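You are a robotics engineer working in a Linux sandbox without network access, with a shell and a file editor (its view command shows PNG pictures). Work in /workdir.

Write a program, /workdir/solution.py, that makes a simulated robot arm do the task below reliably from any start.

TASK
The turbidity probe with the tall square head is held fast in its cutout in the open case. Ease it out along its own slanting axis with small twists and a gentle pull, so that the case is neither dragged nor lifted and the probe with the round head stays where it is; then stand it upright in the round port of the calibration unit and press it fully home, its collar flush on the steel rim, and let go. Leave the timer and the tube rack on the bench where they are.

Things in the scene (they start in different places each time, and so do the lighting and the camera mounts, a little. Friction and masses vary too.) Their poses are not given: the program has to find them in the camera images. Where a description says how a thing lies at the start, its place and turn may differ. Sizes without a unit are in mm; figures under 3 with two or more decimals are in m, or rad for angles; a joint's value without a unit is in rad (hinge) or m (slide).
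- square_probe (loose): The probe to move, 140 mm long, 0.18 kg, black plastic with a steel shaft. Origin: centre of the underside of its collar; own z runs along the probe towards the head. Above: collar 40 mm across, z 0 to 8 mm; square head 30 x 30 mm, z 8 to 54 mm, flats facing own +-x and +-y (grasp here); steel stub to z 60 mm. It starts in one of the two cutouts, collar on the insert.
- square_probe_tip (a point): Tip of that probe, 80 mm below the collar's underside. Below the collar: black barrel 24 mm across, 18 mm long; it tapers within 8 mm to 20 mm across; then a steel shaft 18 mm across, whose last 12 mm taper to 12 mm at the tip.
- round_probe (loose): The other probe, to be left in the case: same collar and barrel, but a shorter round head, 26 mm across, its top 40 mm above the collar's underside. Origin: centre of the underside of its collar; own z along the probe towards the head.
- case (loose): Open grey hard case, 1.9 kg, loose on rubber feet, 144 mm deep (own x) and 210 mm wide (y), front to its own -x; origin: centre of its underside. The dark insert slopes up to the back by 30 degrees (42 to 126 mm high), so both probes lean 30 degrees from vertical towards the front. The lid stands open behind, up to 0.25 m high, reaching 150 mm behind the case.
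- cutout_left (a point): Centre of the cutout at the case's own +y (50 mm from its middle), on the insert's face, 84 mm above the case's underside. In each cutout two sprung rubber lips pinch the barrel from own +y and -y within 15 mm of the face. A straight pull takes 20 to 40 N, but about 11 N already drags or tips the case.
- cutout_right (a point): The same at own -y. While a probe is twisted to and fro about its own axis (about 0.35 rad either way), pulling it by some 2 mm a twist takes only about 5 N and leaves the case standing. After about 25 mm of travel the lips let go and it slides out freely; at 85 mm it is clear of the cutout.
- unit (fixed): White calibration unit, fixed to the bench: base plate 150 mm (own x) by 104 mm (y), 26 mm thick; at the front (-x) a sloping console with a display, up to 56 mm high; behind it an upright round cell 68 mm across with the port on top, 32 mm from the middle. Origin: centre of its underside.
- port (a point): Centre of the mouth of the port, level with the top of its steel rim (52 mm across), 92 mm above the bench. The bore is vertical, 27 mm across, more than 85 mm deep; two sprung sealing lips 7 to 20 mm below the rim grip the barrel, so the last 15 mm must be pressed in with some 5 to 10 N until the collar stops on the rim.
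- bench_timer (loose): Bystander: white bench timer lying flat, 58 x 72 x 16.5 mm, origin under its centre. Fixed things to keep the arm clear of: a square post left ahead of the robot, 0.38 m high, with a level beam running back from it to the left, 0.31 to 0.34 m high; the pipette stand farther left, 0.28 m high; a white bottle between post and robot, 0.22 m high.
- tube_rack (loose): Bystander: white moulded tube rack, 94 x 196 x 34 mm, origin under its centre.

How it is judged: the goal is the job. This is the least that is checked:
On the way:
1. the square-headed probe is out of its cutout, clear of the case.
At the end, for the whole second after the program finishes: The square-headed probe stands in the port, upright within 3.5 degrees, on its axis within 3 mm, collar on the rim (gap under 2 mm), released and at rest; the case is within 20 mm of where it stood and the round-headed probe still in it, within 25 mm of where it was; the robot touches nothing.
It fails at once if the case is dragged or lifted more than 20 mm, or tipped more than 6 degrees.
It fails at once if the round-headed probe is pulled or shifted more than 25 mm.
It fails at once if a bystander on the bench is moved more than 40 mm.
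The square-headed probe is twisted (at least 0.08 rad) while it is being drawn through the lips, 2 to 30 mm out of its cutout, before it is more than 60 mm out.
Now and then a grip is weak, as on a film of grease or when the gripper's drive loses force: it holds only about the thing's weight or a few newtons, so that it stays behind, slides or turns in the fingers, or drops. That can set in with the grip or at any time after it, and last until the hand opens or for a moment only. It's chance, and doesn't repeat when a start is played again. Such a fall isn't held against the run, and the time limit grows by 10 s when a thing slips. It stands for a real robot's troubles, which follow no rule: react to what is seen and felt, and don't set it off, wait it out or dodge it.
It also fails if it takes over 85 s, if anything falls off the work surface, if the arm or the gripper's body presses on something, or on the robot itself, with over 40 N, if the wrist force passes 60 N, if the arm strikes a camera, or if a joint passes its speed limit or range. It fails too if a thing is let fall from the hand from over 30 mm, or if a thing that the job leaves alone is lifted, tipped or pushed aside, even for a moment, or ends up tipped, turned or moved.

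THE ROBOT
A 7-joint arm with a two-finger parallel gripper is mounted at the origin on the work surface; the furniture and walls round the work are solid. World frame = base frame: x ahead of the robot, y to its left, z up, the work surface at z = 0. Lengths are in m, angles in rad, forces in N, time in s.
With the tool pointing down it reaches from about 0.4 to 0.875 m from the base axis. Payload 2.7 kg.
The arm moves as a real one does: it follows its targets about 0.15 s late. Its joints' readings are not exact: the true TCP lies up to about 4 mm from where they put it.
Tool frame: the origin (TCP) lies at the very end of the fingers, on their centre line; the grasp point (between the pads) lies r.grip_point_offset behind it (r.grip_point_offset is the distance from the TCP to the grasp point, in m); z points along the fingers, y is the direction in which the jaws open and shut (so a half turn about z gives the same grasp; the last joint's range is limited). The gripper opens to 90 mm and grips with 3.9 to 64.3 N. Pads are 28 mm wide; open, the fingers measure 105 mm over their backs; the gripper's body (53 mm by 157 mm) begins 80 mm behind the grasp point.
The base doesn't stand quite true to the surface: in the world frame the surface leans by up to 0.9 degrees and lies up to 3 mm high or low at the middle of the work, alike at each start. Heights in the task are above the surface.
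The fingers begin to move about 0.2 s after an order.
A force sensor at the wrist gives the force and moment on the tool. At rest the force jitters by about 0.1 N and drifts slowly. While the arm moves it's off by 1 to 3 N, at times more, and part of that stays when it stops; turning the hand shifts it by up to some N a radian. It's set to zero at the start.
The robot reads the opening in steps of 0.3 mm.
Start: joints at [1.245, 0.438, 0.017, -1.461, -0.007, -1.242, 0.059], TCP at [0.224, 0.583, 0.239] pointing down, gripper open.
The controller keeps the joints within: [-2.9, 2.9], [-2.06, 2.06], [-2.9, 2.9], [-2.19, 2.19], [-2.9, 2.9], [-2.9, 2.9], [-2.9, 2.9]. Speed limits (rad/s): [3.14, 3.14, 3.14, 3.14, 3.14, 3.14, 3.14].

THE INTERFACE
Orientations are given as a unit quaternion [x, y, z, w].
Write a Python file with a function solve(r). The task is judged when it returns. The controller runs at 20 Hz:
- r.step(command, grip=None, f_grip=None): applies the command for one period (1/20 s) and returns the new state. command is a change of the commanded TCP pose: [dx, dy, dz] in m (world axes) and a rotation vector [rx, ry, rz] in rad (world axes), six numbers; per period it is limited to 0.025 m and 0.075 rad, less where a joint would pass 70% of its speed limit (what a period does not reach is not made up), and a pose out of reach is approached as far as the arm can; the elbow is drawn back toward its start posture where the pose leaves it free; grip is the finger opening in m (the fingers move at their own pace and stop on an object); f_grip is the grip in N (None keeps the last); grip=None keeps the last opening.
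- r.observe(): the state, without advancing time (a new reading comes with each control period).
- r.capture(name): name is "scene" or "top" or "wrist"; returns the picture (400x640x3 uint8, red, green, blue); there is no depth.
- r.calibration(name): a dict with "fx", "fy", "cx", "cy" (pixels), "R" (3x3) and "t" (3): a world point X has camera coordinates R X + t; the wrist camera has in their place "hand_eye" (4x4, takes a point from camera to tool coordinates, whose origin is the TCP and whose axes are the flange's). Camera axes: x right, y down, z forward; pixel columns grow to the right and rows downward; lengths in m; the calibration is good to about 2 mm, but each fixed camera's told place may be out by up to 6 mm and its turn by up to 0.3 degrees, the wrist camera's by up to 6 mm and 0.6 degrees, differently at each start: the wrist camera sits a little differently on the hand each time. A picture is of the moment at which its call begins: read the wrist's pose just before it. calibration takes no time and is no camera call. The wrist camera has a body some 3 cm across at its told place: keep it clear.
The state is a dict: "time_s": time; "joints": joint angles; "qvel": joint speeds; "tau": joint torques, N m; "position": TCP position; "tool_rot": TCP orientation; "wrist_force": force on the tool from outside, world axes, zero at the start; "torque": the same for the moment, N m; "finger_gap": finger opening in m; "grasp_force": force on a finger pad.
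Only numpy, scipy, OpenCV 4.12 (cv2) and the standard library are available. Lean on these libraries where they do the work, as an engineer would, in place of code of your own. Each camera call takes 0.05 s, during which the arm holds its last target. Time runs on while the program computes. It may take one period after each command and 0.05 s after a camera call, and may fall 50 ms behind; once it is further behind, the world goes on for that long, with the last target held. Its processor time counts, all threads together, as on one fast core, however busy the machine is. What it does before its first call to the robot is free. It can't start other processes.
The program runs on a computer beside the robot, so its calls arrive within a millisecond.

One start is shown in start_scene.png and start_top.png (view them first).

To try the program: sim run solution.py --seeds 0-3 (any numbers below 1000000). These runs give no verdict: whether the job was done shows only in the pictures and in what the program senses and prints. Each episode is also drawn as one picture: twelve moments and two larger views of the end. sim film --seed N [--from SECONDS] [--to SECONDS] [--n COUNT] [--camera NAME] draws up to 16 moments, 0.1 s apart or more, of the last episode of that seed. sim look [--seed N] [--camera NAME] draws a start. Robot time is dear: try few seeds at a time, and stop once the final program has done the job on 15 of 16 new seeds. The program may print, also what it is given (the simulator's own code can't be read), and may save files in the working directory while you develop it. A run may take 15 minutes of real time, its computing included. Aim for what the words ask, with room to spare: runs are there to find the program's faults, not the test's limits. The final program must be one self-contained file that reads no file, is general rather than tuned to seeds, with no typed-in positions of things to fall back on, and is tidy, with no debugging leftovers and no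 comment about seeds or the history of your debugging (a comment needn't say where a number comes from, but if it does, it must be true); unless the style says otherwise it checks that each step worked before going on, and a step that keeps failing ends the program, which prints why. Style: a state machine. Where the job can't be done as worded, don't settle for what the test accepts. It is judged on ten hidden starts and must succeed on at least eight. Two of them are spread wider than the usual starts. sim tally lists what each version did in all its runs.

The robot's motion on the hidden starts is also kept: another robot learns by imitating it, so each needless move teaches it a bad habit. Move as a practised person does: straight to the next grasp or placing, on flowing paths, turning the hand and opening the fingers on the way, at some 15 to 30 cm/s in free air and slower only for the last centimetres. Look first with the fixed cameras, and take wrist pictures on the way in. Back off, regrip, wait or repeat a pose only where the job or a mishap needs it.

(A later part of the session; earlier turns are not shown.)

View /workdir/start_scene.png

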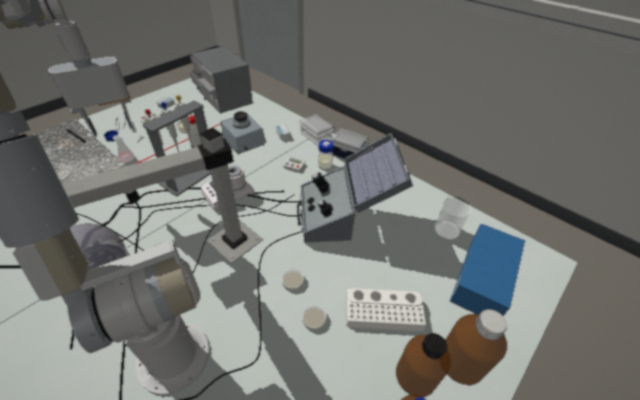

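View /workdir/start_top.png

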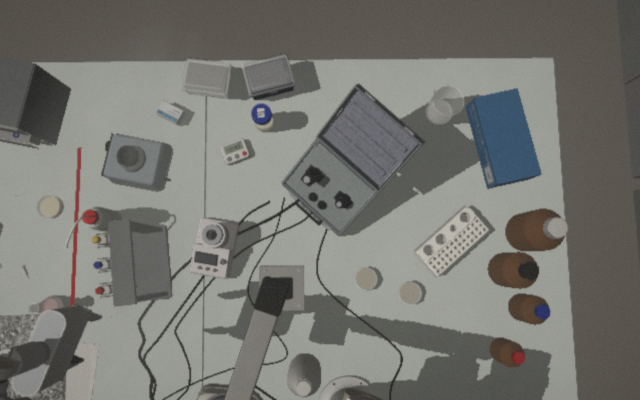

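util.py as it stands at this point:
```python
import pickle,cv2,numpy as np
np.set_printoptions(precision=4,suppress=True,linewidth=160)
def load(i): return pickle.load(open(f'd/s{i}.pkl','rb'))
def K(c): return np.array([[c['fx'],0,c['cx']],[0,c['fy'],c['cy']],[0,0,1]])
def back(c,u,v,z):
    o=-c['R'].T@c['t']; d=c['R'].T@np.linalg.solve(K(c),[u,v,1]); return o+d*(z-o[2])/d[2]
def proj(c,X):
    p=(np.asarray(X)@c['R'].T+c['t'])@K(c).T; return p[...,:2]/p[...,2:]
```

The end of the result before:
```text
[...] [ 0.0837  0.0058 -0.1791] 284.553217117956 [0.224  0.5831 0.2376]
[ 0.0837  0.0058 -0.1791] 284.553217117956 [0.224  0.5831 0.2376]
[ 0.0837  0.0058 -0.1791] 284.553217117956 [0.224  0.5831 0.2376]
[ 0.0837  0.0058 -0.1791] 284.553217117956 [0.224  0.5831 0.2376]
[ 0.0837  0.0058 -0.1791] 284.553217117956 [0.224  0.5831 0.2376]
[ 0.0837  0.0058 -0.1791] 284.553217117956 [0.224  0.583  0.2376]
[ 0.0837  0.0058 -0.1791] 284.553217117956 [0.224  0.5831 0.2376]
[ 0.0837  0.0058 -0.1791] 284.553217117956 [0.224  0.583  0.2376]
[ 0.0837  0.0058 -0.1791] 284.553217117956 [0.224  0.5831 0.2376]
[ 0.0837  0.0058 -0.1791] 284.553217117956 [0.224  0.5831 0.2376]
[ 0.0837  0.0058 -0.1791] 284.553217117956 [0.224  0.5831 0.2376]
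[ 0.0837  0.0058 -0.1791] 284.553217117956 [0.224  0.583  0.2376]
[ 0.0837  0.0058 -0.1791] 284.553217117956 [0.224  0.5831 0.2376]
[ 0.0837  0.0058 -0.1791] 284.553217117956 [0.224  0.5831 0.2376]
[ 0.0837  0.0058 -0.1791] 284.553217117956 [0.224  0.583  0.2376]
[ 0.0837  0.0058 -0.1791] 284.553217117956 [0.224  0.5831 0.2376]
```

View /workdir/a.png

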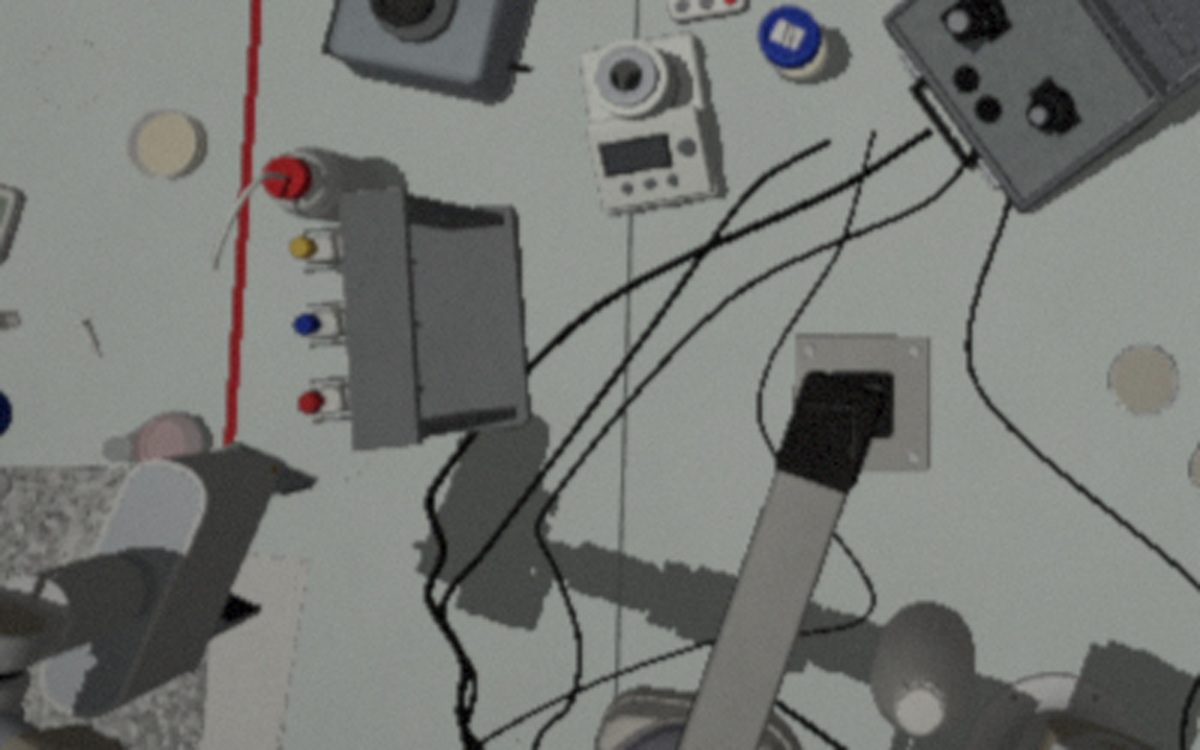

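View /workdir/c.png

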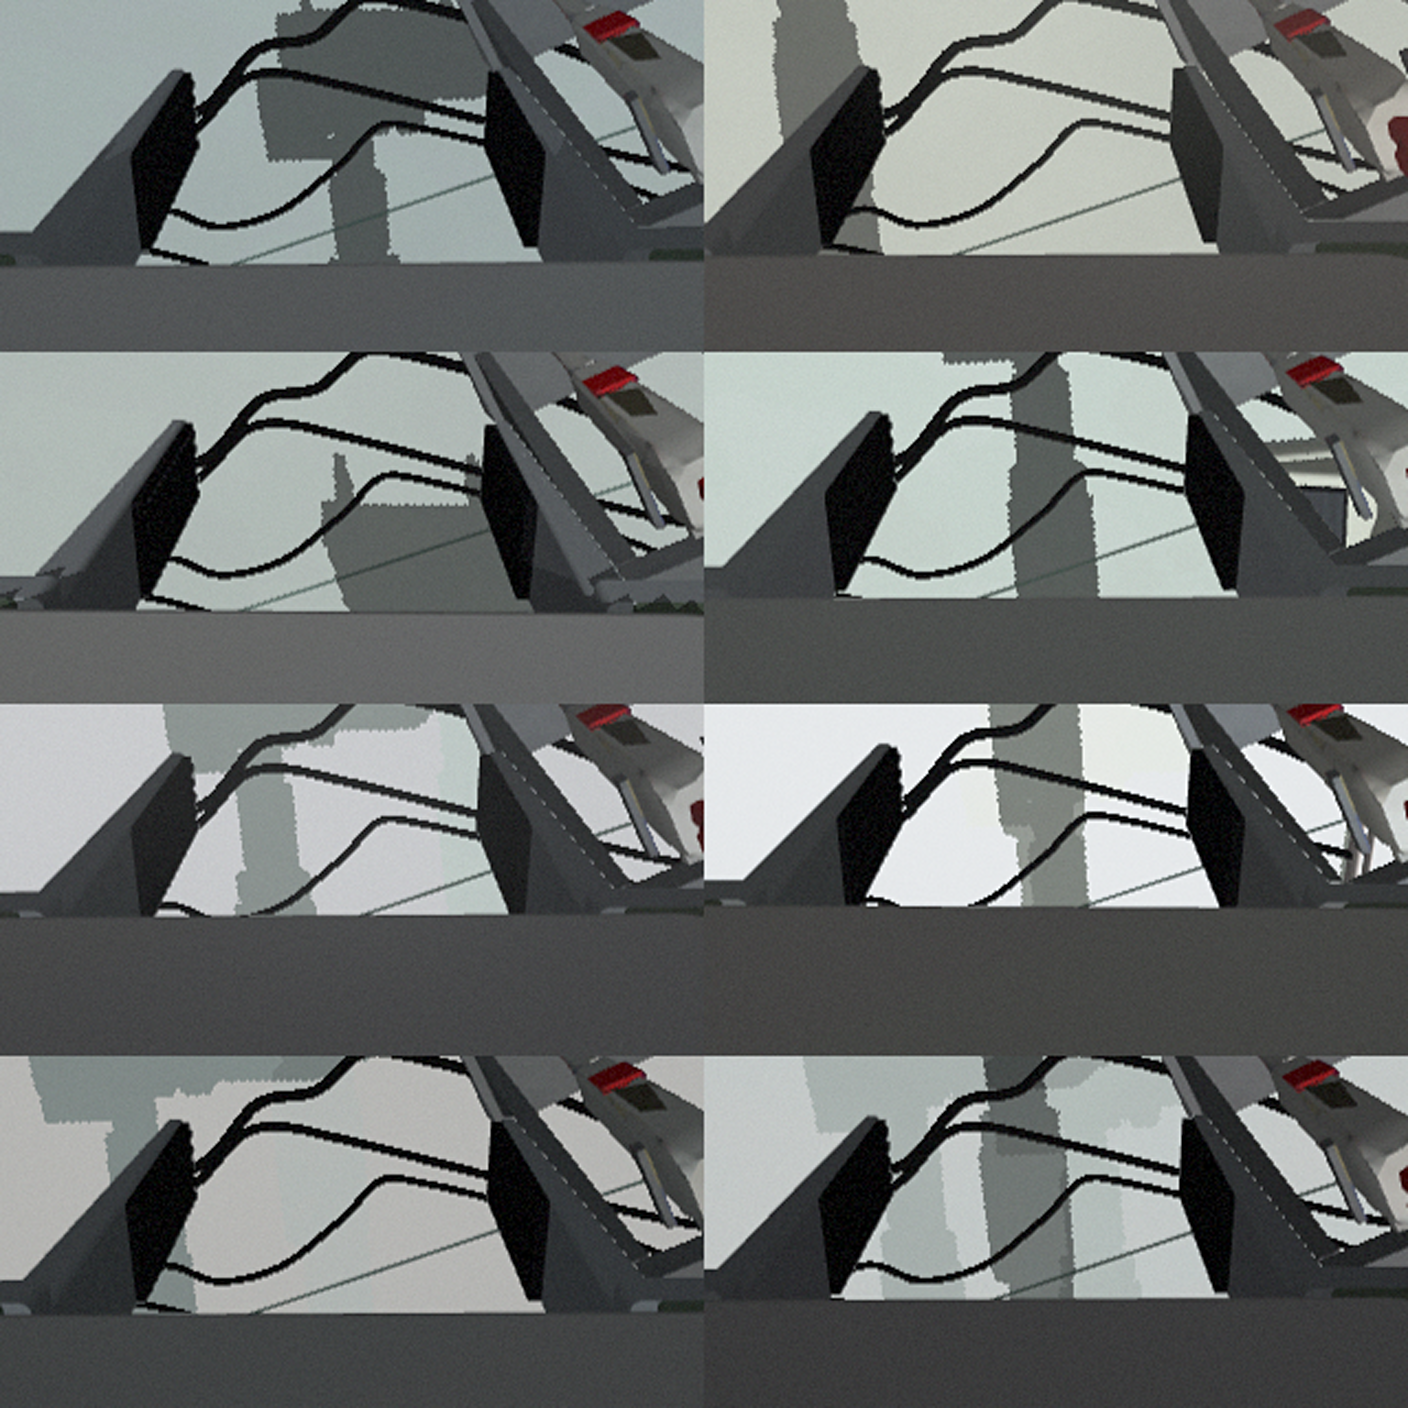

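```bash
cd /workdir; cat > coarse.py <<'E'
from util import *
import time
PX=0.003
AREA=(0.30,0.90,-0.40,0.62)
def plan_view(gray,c,z):
    x0,x1,y0,y1=AREA
    M=np.array([[PX,0,x0],[0,PX,y0],[0,0,z]])
    M=c['R']@M; M[:,2]+=c['t']
    return cv2.warpPerspective(gray,K(c)@M,(int((x1-x0)/PX),int((y1-y0)/PX)),flags=cv2.INTER_LINEAR|cv2.WARP_INVERSE_MAP,borderMode=cv2.BORDER_REPLICATE)
def case_shade(x,y):
    s=np.ones_like(x)
    s[(x>-.072)&(abs(y)<.105)]=.45
    for sy in(-1,1):
        s[np.hypot(x+.005,y-sy*.05)<.021]=.1
        s[np.hypot(x+.045,y-sy*.016)<.011]=.1
    return s
def unit_shade(x,y):
    s=np.ones_like(x)
    s[(abs(x+.062)<.015)&(abs(y-.008)<.03)]=.3
    r=np.hypot(x,y)
    s[r<.026]=.75
    s[r<.0135]=.25
    return s
def match(plan,shade,rad,cx):
    n=int(rad/PX); u,v=np.meshgrid(*[np.arange(-n,n+1)*PX]*2)
    out=[]
    for yaw in np.arange(-np.pi,np.pi,np.pi/36):
        c,s=np.cos(yaw),np.sin(yaw)
        T=cv2.GaussianBlur(shade(c*u+s*v+cx,-s*u+c*v).astype('f4'),(0,0),1)
        m=cv2.matchTemplate(plan,T,cv2.TM_CCOEFF_NORMED)
        _,b,_,(i,j)=cv2.minMaxLoc(m)
        out.append((b,AREA[0]+(i+n)*PX-c*cx,AREA[2]+(j+n)*PX-s*cx,yaw))
    return np.array(sorted(out)[::-1])
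if __name__=='__main__':
  P=[]
  for i in range(16):
    d=load(i); g=cv2.cvtColor(d['top'],cv2.COLOR_RGB2GRAY).astype('f4')
    t=time.time()
    a=match(plan_view(g,d['ctop'],.084),case_shade,.12,0)
    b=match(plan_view(g,d['ctop'],.092),unit_shade,.055,-.03)
    o=lambda a:a[np.hypot(*(a[:,1:3]-a[0,1:3]).T)>.03][:1,0]
    print(i,a[0],o(a),b[0],o(b),time.time()-t)
    P.append((a[0,1:],b[0,1:]))
  pickle.dump(P,open('d/coarse.pkl','wb'))
E
python3 coarse.py
```

```text
0 [ 0.8001  0.75   -0.064  -2.3562] [0.7777] [0.7012 0.587  0.3668 0.2618] [0.678] 0.15138483047485352
1 [0.8423 0.756  0.014  2.618 ] [0.8302] [ 0.7895  0.549   0.362  -0.    ] [0.6582] 0.1458141803741455
2 [ 0.7897  0.612  -0.151   0.4363] [0.7587] [0.66   0.6626 0.5269 1.4835] [0.649] 0.14817404747009277
3 [ 0.8297  0.723  -0.076   2.4435] [0.8116] [ 0.6928  0.4015  0.3478 -0.1745] [0.6564] 0.1437685489654541
4 [ 0.7649  0.756  -0.073   2.2689] [0.7419] [ 0.7304  0.5905  0.2788 -0.1745] [0.6409] 0.14070916175842285
5 [ 0.7991  0.762  -0.037   2.3562] [0.7776] [ 0.7654  0.4662  0.2977 -0.3491] [0.6682] 0.14301490783691406
6 [ 0.7902  0.75   -0.076   2.3562] [0.7506] [ 0.7083  0.5369  0.3414 -0.0873] [0.6582] 0.13873863220214844
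7 [ 0.7951  0.75   -0.031   2.3562] [0.78] [0.8414 0.5322 0.2913 0.3491] [0.6526] 0.1369924545288086
8 [ 0.7924  0.69   -0.022   1.0472] [0.7485] [ 0.6754  0.528   0.377  -0.    ] [0.6672] 0.13500356674194336
9 [ 0.7832  0.606   0.047  -0.6109] [0.7566] [0.7374 0.5282 0.3687 0.4363] [0.7026] 0.13550639152526855
10 [ 0.8139  0.618   0.038  -0.8727] [0.8107] [0.8526 0.5232 0.2973 0.3491] [0.6581] 0.13621187210083008
11 [ 0.7505  0.702  -0.04   -2.3562] [0.7291] [0.6826 0.736  0.389  2.618 ] [0.6497] 0.14333081245422363
12 [ 0.8337  0.699  -0.034   2.2689] [0.7994] [ 0.7527  0.518   0.2942 -0.2618] [0.6525] 0.14441227912902832
13 [ 0.816   0.771  -0.028   2.3562] [0.793] [ 0.7383  0.5292  0.3007 -0.3491] [0.7041] 0.14193201065063477
14 [ 0.7985  0.738  -0.064   1.0472] [0.746] [0.8169 0.551  0.2978 0.2618] [0.6447] 0.14738917350769043
15 [ 0.8046  0.741  -0.04    2.2689] [0.796] [ 0.7278  0.5939  0.2934 -0.0873] [0.6212] 0.15031981468200684
```

```bash
cd /workdir; python3 - <<'E'
from coarse import *
import coarse
def bp(g): 
    return cv2.GaussianBlur(g,(0,0),.7)-cv2.GaussianBlur(g,(0,0),4)
def match(plan,shade,rad,cx):
    n=int(rad/PX); u,v=np.meshgrid(*[np.arange(-n,n+1)*PX]*2)
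    out=[]; plan=bp(plan)
    for yaw in np.arange(-np.pi,np.pi,np.pi/36):
        c,s=np.cos(yaw),np.sin(yaw)
        T=bp(shade(c*u+s*v+cx,-s*u+c*v).astype('f4'))
        m=cv2.matchTemplate(plan,T,cv2.TM_CCOEFF_NORMED)
        _,b,_,(i,j)=cv2.minMaxLoc(m)
        out.append((b,AREA[0]+(i+n)*PX-c*cx,AREA[2]+(j+n)*PX-s*cx,yaw))
    return np.array(sorted(out)[::-1])
P=[];A=[];B=[]
for i in range(16):
    d=load(i); g=cv2.cvtColor(d['top'],cv2.COLOR_RGB2GRAY).astype('f4')
    a=match(plan_view(np.log(g+10),d['ctop'],.084),lambda x,y:np.log(case_shade(x,y)+.1),.12,0)
    b=match(plan_view(g,d['ctop'],.092),unit_shade,.06,-.03)
    o=lambda a:a[np.hypot(*(a[:,1:3]-a[0,1:3]).T)>.03][:1,0]
    print(i,a[0],o(a),b[0],o(b))
    P.append((a[0,1:],b[0,1:]))
    for L,p,zf in((A,a[0,1:],lambda x:.084+np.clip(x,-.072,.072)*.577+np.clip(x-.072,0,1)*.8),(B,b[0,1:],lambda x:np.where(x>-.035,.092,.045))):
        y,x=np.meshgrid(np.arange(125,-125,-1)*.001,np.arange(125,-125,-1)*.001)
        c,s=np.cos(p[2]),np.sin(p[2])
        uv=proj(d['ctop'],np.stack([p[0]+c*x-s*y,p[1]+s*x+c*y,zf(x)],-1)).astype('f4')
        L.append(cv2.remap(d['top'],uv[...,0],uv[...,1],cv2.INTER_CUBIC)[...,::-1])
pickle.dump(P,open('d/coarse.pkl','wb'))
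A=A[:11]+[np.mean(A,0).astype('u1')];B=B[:11]+[np.median(B,0).astype('u1')]
cv2.imwrite('a.png',np.vstack([np.hstack(L[i:i+6]) for L in(A,B) for i in(0,6)]))
E
```

View /workdir/a.png

```text
0 [ 0.5196  0.606   0.032  -0.9599] [0.2621] [0.6303 0.587  0.3668 0.2618] [0.6075]
1 [ 0.4647  0.591   0.101  -0.5236] [0.2808] [ 0.6493  0.549   0.362  -0.    ] [0.5334]
2 [ 0.4902  0.582   0.038  -0.8727] [0.292] [ 0.6824  0.602   0.3692 -0.2618] [0.6476]
3 [ 0.5844  0.567   0.026  -0.6981] [0.2767] [ 0.5652  0.4015  0.3478 -0.1745] [0.5532]
4 [ 0.5529  0.618   0.056  -0.8727] [0.3128] [ 0.6564  0.5905  0.2788 -0.1745] [0.5529]
5 [ 0.5298  0.615   0.08   -0.7854] [0.2454] [ 0.6426  0.4662  0.2977 -0.3491] [0.5591]
6 [ 0.4516  0.6     0.038  -0.6981] [0.2742] [ 0.6166  0.537   0.347  -0.    ] [0.5486]
7 [ 0.5228  0.606   0.089  -0.7854] [0.2849] [0.7232 0.5322 0.2913 0.3491] [0.5548]
8 [ 0.5108  0.582   0.095  -0.6109] [0.2522] [ 0.62   0.528  0.377 -0.   ] [0.5447]
9 [ 0.4293  0.627   0.038  -0.6109] [0.2701] [0.5958 0.5282 0.3687 0.4363] [0.5551]
10 [ 0.4669  0.627   0.029  -0.8727] [0.2754] [0.7275 0.5232 0.2973 0.3491] [0.5445]
11 [ 0.5314  0.561   0.053  -0.8727] [0.2744] [ 0.6957  0.5305  0.3298 -0.1745] [0.5584]
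12 [ 0.5614  0.576   0.098  -0.8727] [0.2732] [ 0.6431  0.518   0.2942 -0.2618] [0.5485]
13 [ 0.4772  0.624   0.086  -0.7854] [0.2527] [ 0.6519  0.5292  0.3037 -0.3491] [0.5692]
14 [ 0.4614  0.615   0.05   -0.5236] [0.2668] [0.7072 0.551  0.2978 0.2618] [0.5363]
15 [ 0.4232  0.606   0.086  -0.8727] [0.3161] [ 0.6166  0.5939  0.2934 -0.0873] [0.5487]
```

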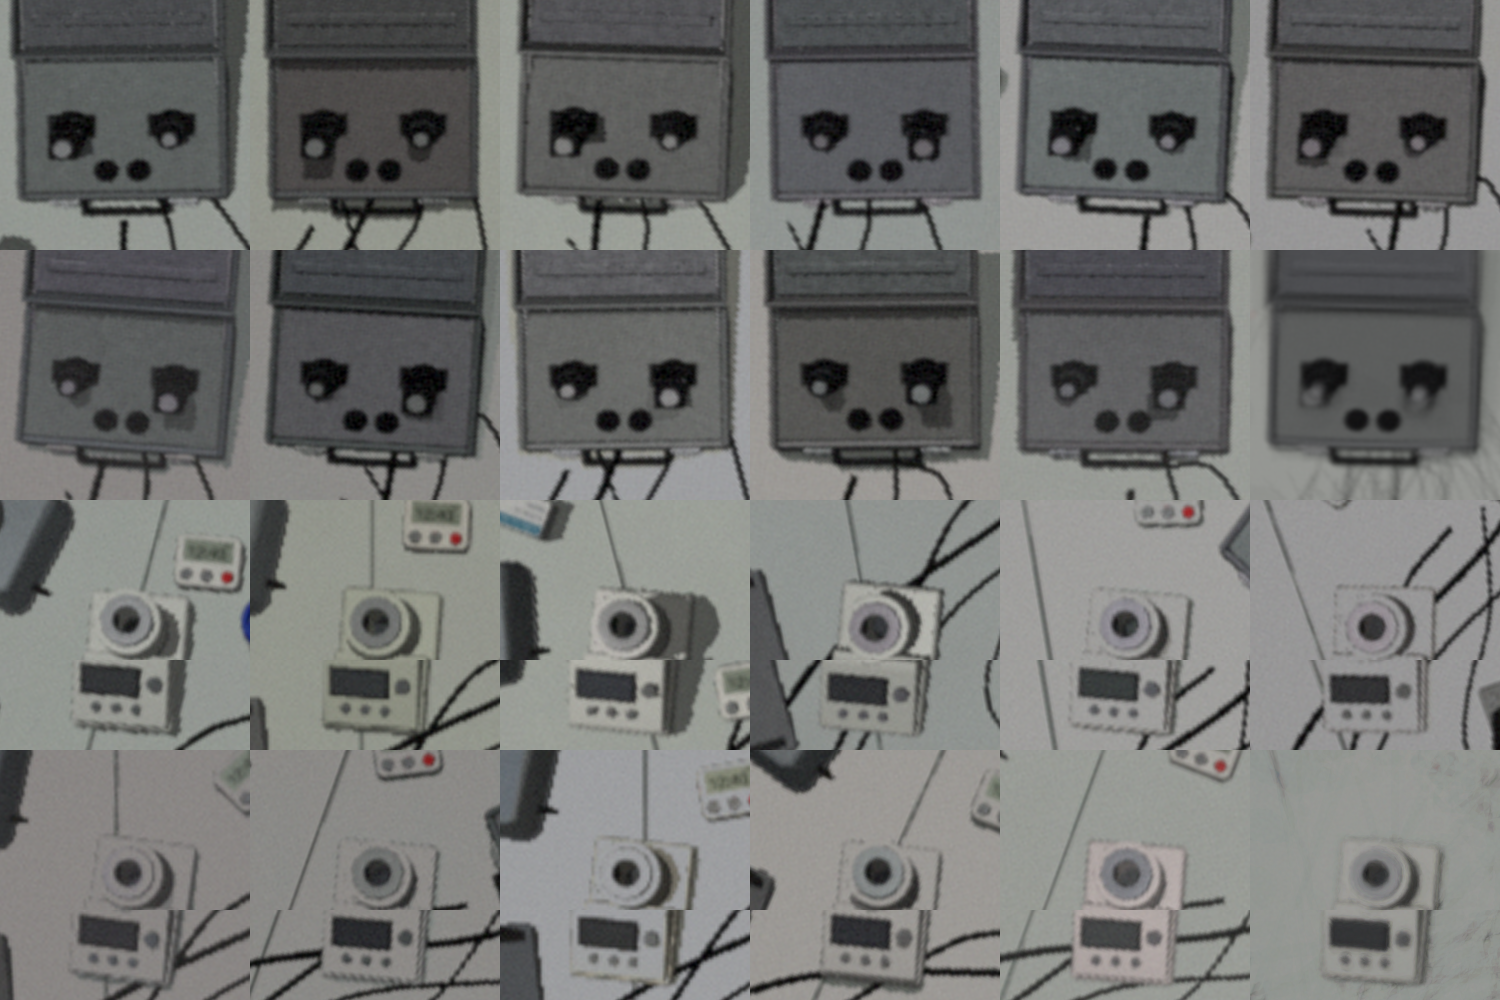

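```bash
cd /workdir; cat > ex.py <<'E'
import numpy as np, cv2, pickle
from scipy.spatial.transform import Rotation as Ro, Slerp
from scipy.interpolate import CubicSpline
def solve(r):
    P=pickle.load(open('d/coarse.pkl','rb'))
    c=r.calibration('top')
    seed=[i for i in range(16) if np.allclose(pickle.load(open(f'd/s{i}.pkl','rb'))['ctop']['t'],c['t'])][0]
    side={0:1,1:1,2:1,3:-1,4:1,5:1,6:-1,7:-1,8:-1,9:-1,10:-1,11:1}[seed]
    (x,y,yaw),port=P[seed]
    Rc=Ro.from_euler('z',yaw)*Ro.from_euler('y',-np.pi/6)
    o=np.array([x,y,.084])+Rc.apply([0,.05*side,0]); ax=Rc.apply([0,0,1])
    Rg=Rc*Ro.from_euler('x',np.pi)
    s=r.observe(); st={'p':s['position'].copy(),'R':Ro.from_quat(s['tool_rot'])}
    L=[];I=[]
    def cap():
        s=r.observe(); im=r.capture('wrist'); I.append((s,im)); 
    def go(pts,R1,T,every=0,grip=None):
        pts=np.array([st['p']]+pts); u=np.r_[0,np.cumsum(np.linalg.norm(np.diff(pts,axis=0),axis=1))]; u/=u[-1]
        sp=CubicSpline(u,pts,bc_type='natural'); sl=Slerp([0,1],Ro.concatenate([st['R'],R1]))
        n=int(T*20)
        for k in range(1,n+1):
            t=k/n; w=t*t*(3-2*t)
            p=sp(w);R=sl(w)
            s=r.step(np.r_[p-st['p'],(R*st['R'].inv()).as_rotvec()],grip=grip); st['p']=p;st['R']=R
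            L.append((s,p,R.as_quat()))
            if every and k%every==0: cap()
    def wait(n,**k):
        for _ in range(n): L.append((r.step(np.zeros(6),**k),st['p'],st['R'].as_quat()))
    cap()
    go([[.26,.57,.32],[.40,.47,.35],[.50,.28,.31],o+ax*.14],Rg,4,6)
    wait(8);cap(); S=[r.capture('scene'),r.capture('top')]
    go([o+ax*.10],Rg,.6);wait(6);cap()
    go([o+ax*.07],Rg,.6);wait(6);cap()
    wait(20,grip=.06);cap()
    go([o+ax*.025],Rg,.8);wait(6);cap()
    go([o+ax*.14],Rg,1.2)
    Rv=Ro.from_euler('z',0.2)*Ro.from_euler('x',np.pi)
    go([[port[0],port[1],.26]],Rv,2,8);wait(8);cap()
    go([[port[0],port[1],.20]],Rv,.8);wait(8);cap()
    wait(20,grip=.03);cap();S+=[r.capture('scene'),r.capture('top')]
    pickle.dump((L,I,S),open(f'd/e{seed}.pkl','wb'))
E
sim run ex.py --seeds 0-0; sim run ex.py --seeds 3-3; sim run ex.py --seeds 6-6; ls pics
python3 - <<'E'
from util import *
L,I,S=pickle.load(open('d/e3.pkl','rb'))
ims=[i[1][...,::-1] for i in I]; print(len(ims))
sel=[ims[k] for k in(4,5,6,7,8,9,10,11,12)]
cv2.imwrite('a.png',np.vstack([np.hstack(sel[i:i+3]) for i in(0,3,6)]))
sel=[ims[k] for k in(14,16,18,21,24,25,26)]+[s[...,::-1] for s in S[:2]]
cv2.imwrite('b.png',np.vstack([np.hstack(sel[i:i+3]) for i in(0,3,6)]))
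E
```

View /workdir/a.png

View /workdir/b.png

```text
seed 0: ran (16.95 s)
  peaks (forces smoothed over 0.04 s; joint_speed as a share of its limit): {'wrist_N': 1.01, 'joint_speed': 0.3}
seed 0 drawn, picture: /workdir/pics/film_19_0.png
1 run
seed 3: stopped at 6.53 s: the arm or the gripper's body pressed on something with over 40 N (arm wrist1 on power_drop_c1) (6.53 s)
  peaks (forces smoothed over 0.04 s; joint_speed as a share of its limit): {'wrist_N': 1.25, 'joint_speed': 0.2}
seed 3 drawn, picture: /workdir/pics/film_20_3.png
1 run
seed 6: ran (16.95 s)
  peaks (forces smoothed over 0.04 s; joint_speed as a share of its limit): {'wrist_N': 1.1, 'joint_speed': 0.26}
seed 6 drawn, picture: /workdir/pics/film_21_6.png
1 run
film_19_0.png
film_20_3.png
film_21_6.png
look_1.png
Traceback (most recent call last):
  File "<stdin>", line 2, in <module>
FileNotFoundError: [Errno 2] No such file or directory: 'd/e3.pkl'
```

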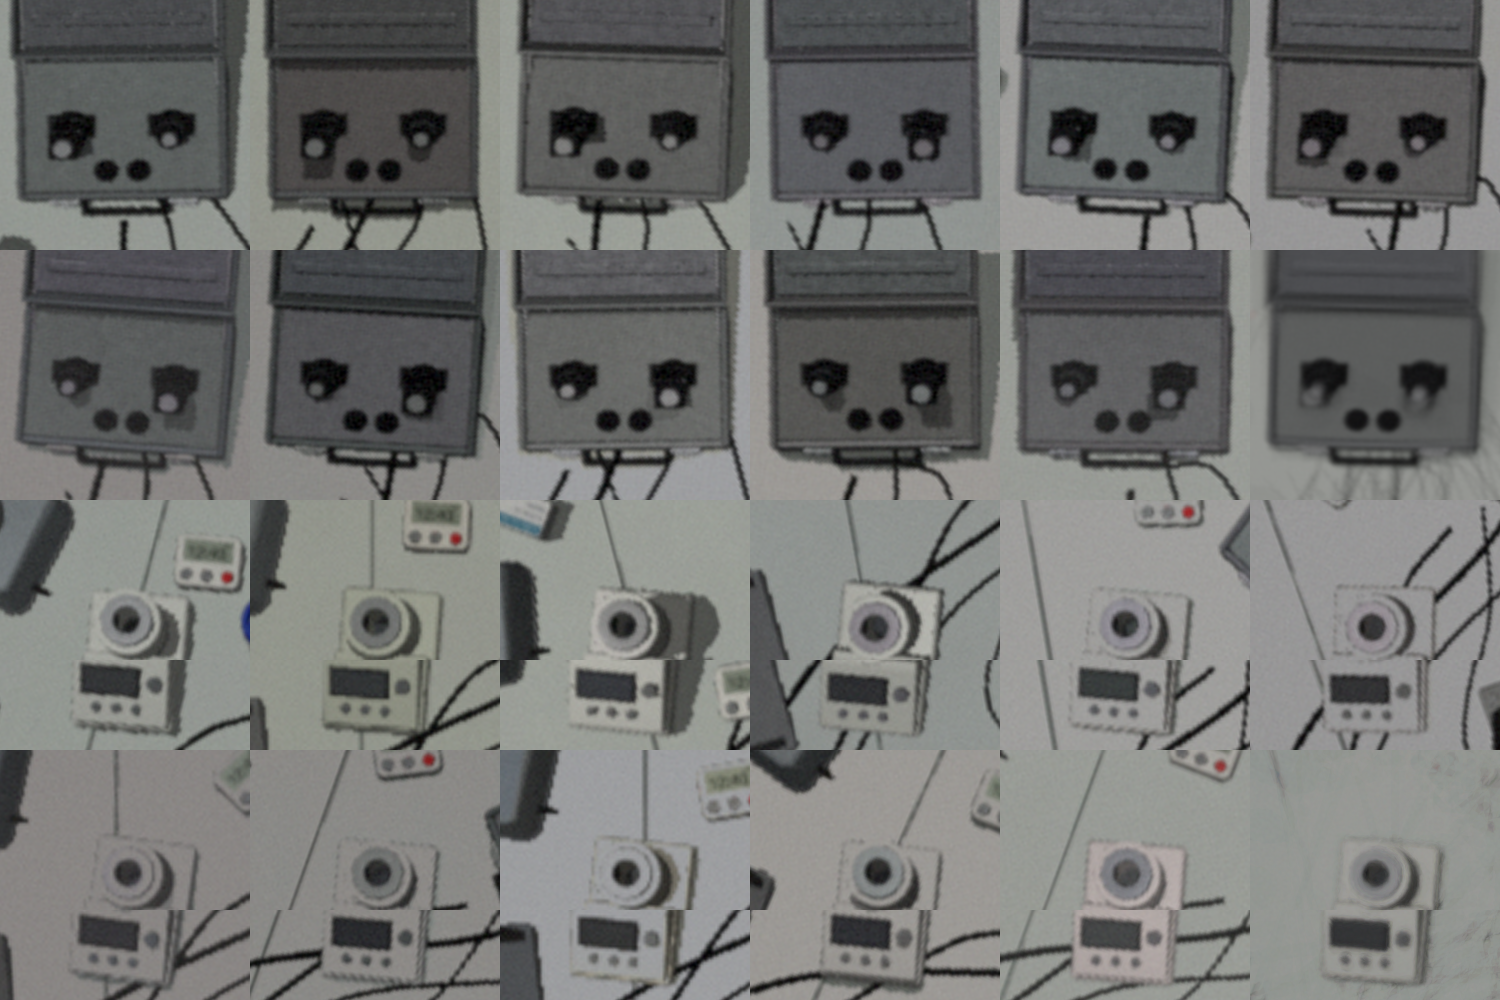

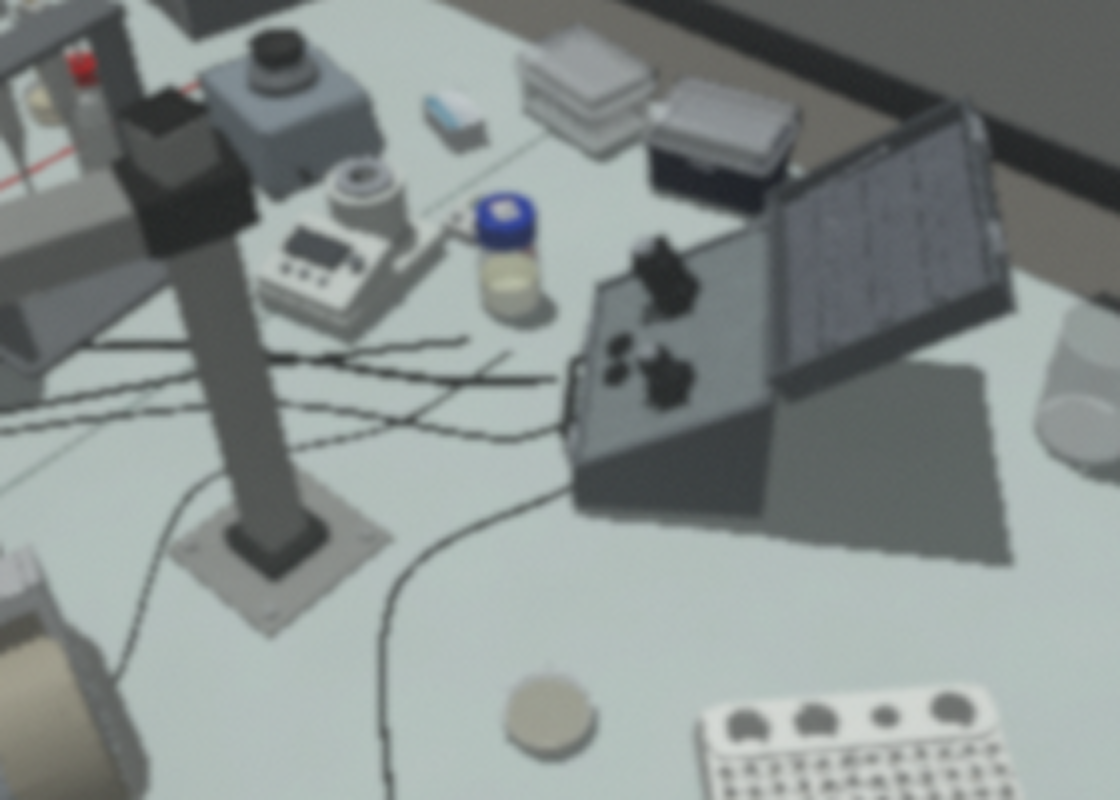

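View /workdir/pics/film_20_3.png

```bash
cd /workdir; python3 - <<'E'
from util import *
L,I,S=pickle.load(open('d/e6.pkl','rb'))
ims=[i[1][...,::-1] for i in I]; print(len(ims))
sel=[ims[k] for k in(4,5,6,7,8,9,10,11,12)]
cv2.imwrite('a.png',np.vstack([np.hstack(sel[i:i+3]) for i in(0,3,6)]))
sel=[ims[k] for k in(14,16,18,21,24,25,26)]+[s[...,::-1] for s in S[:2]]
cv2.imwrite('b.png',np.vstack([np.hstack(sel[i:i+3]) for i in(0,3,6)]))
E
```

View /workdir/a.png

View /workdir/b.png

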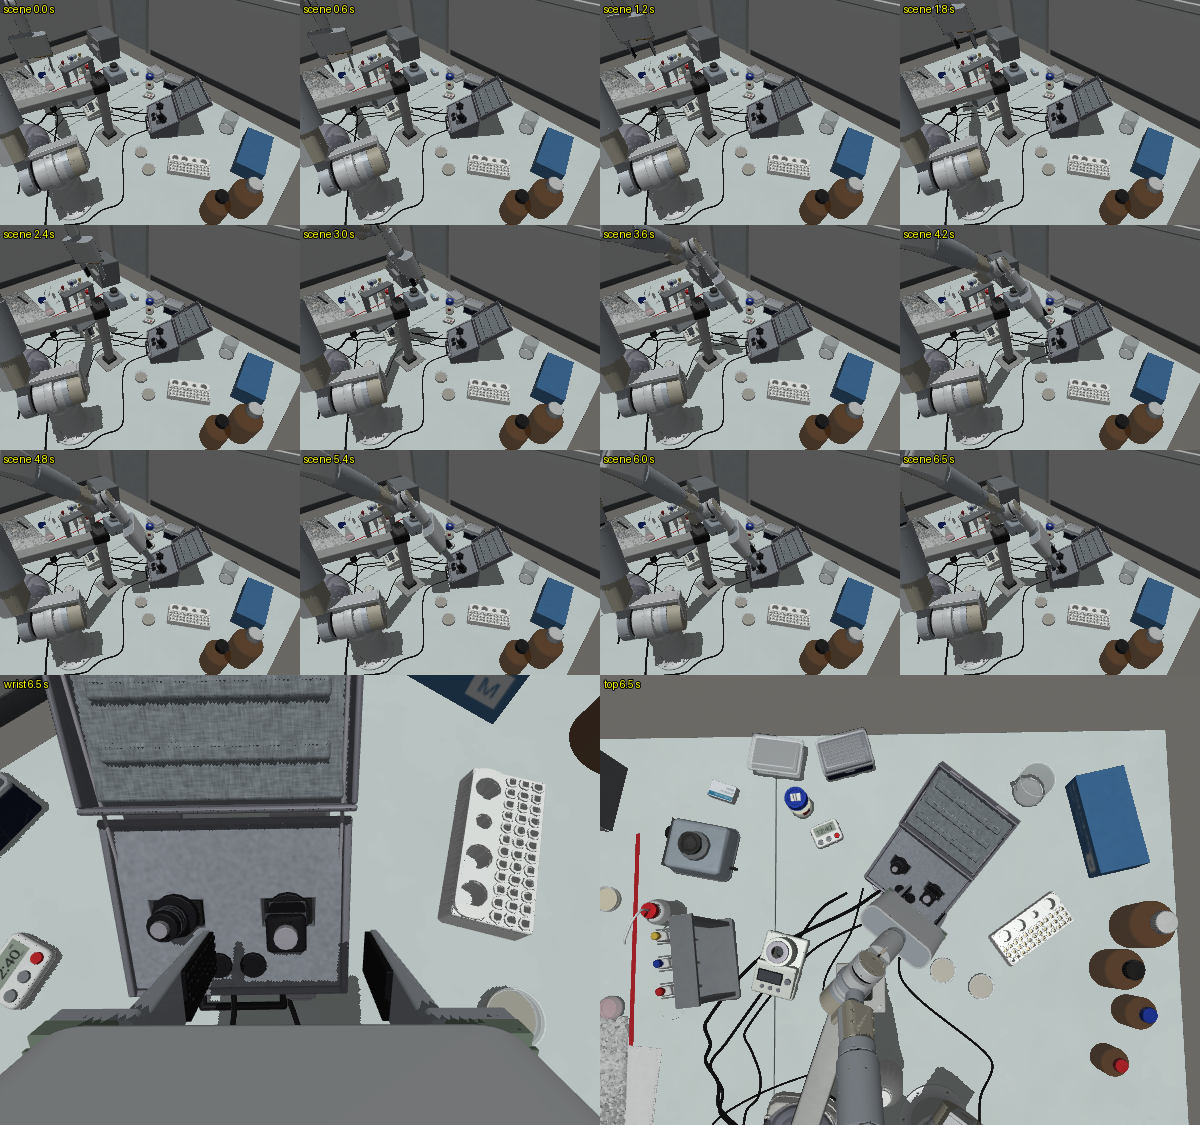

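```text
27
```

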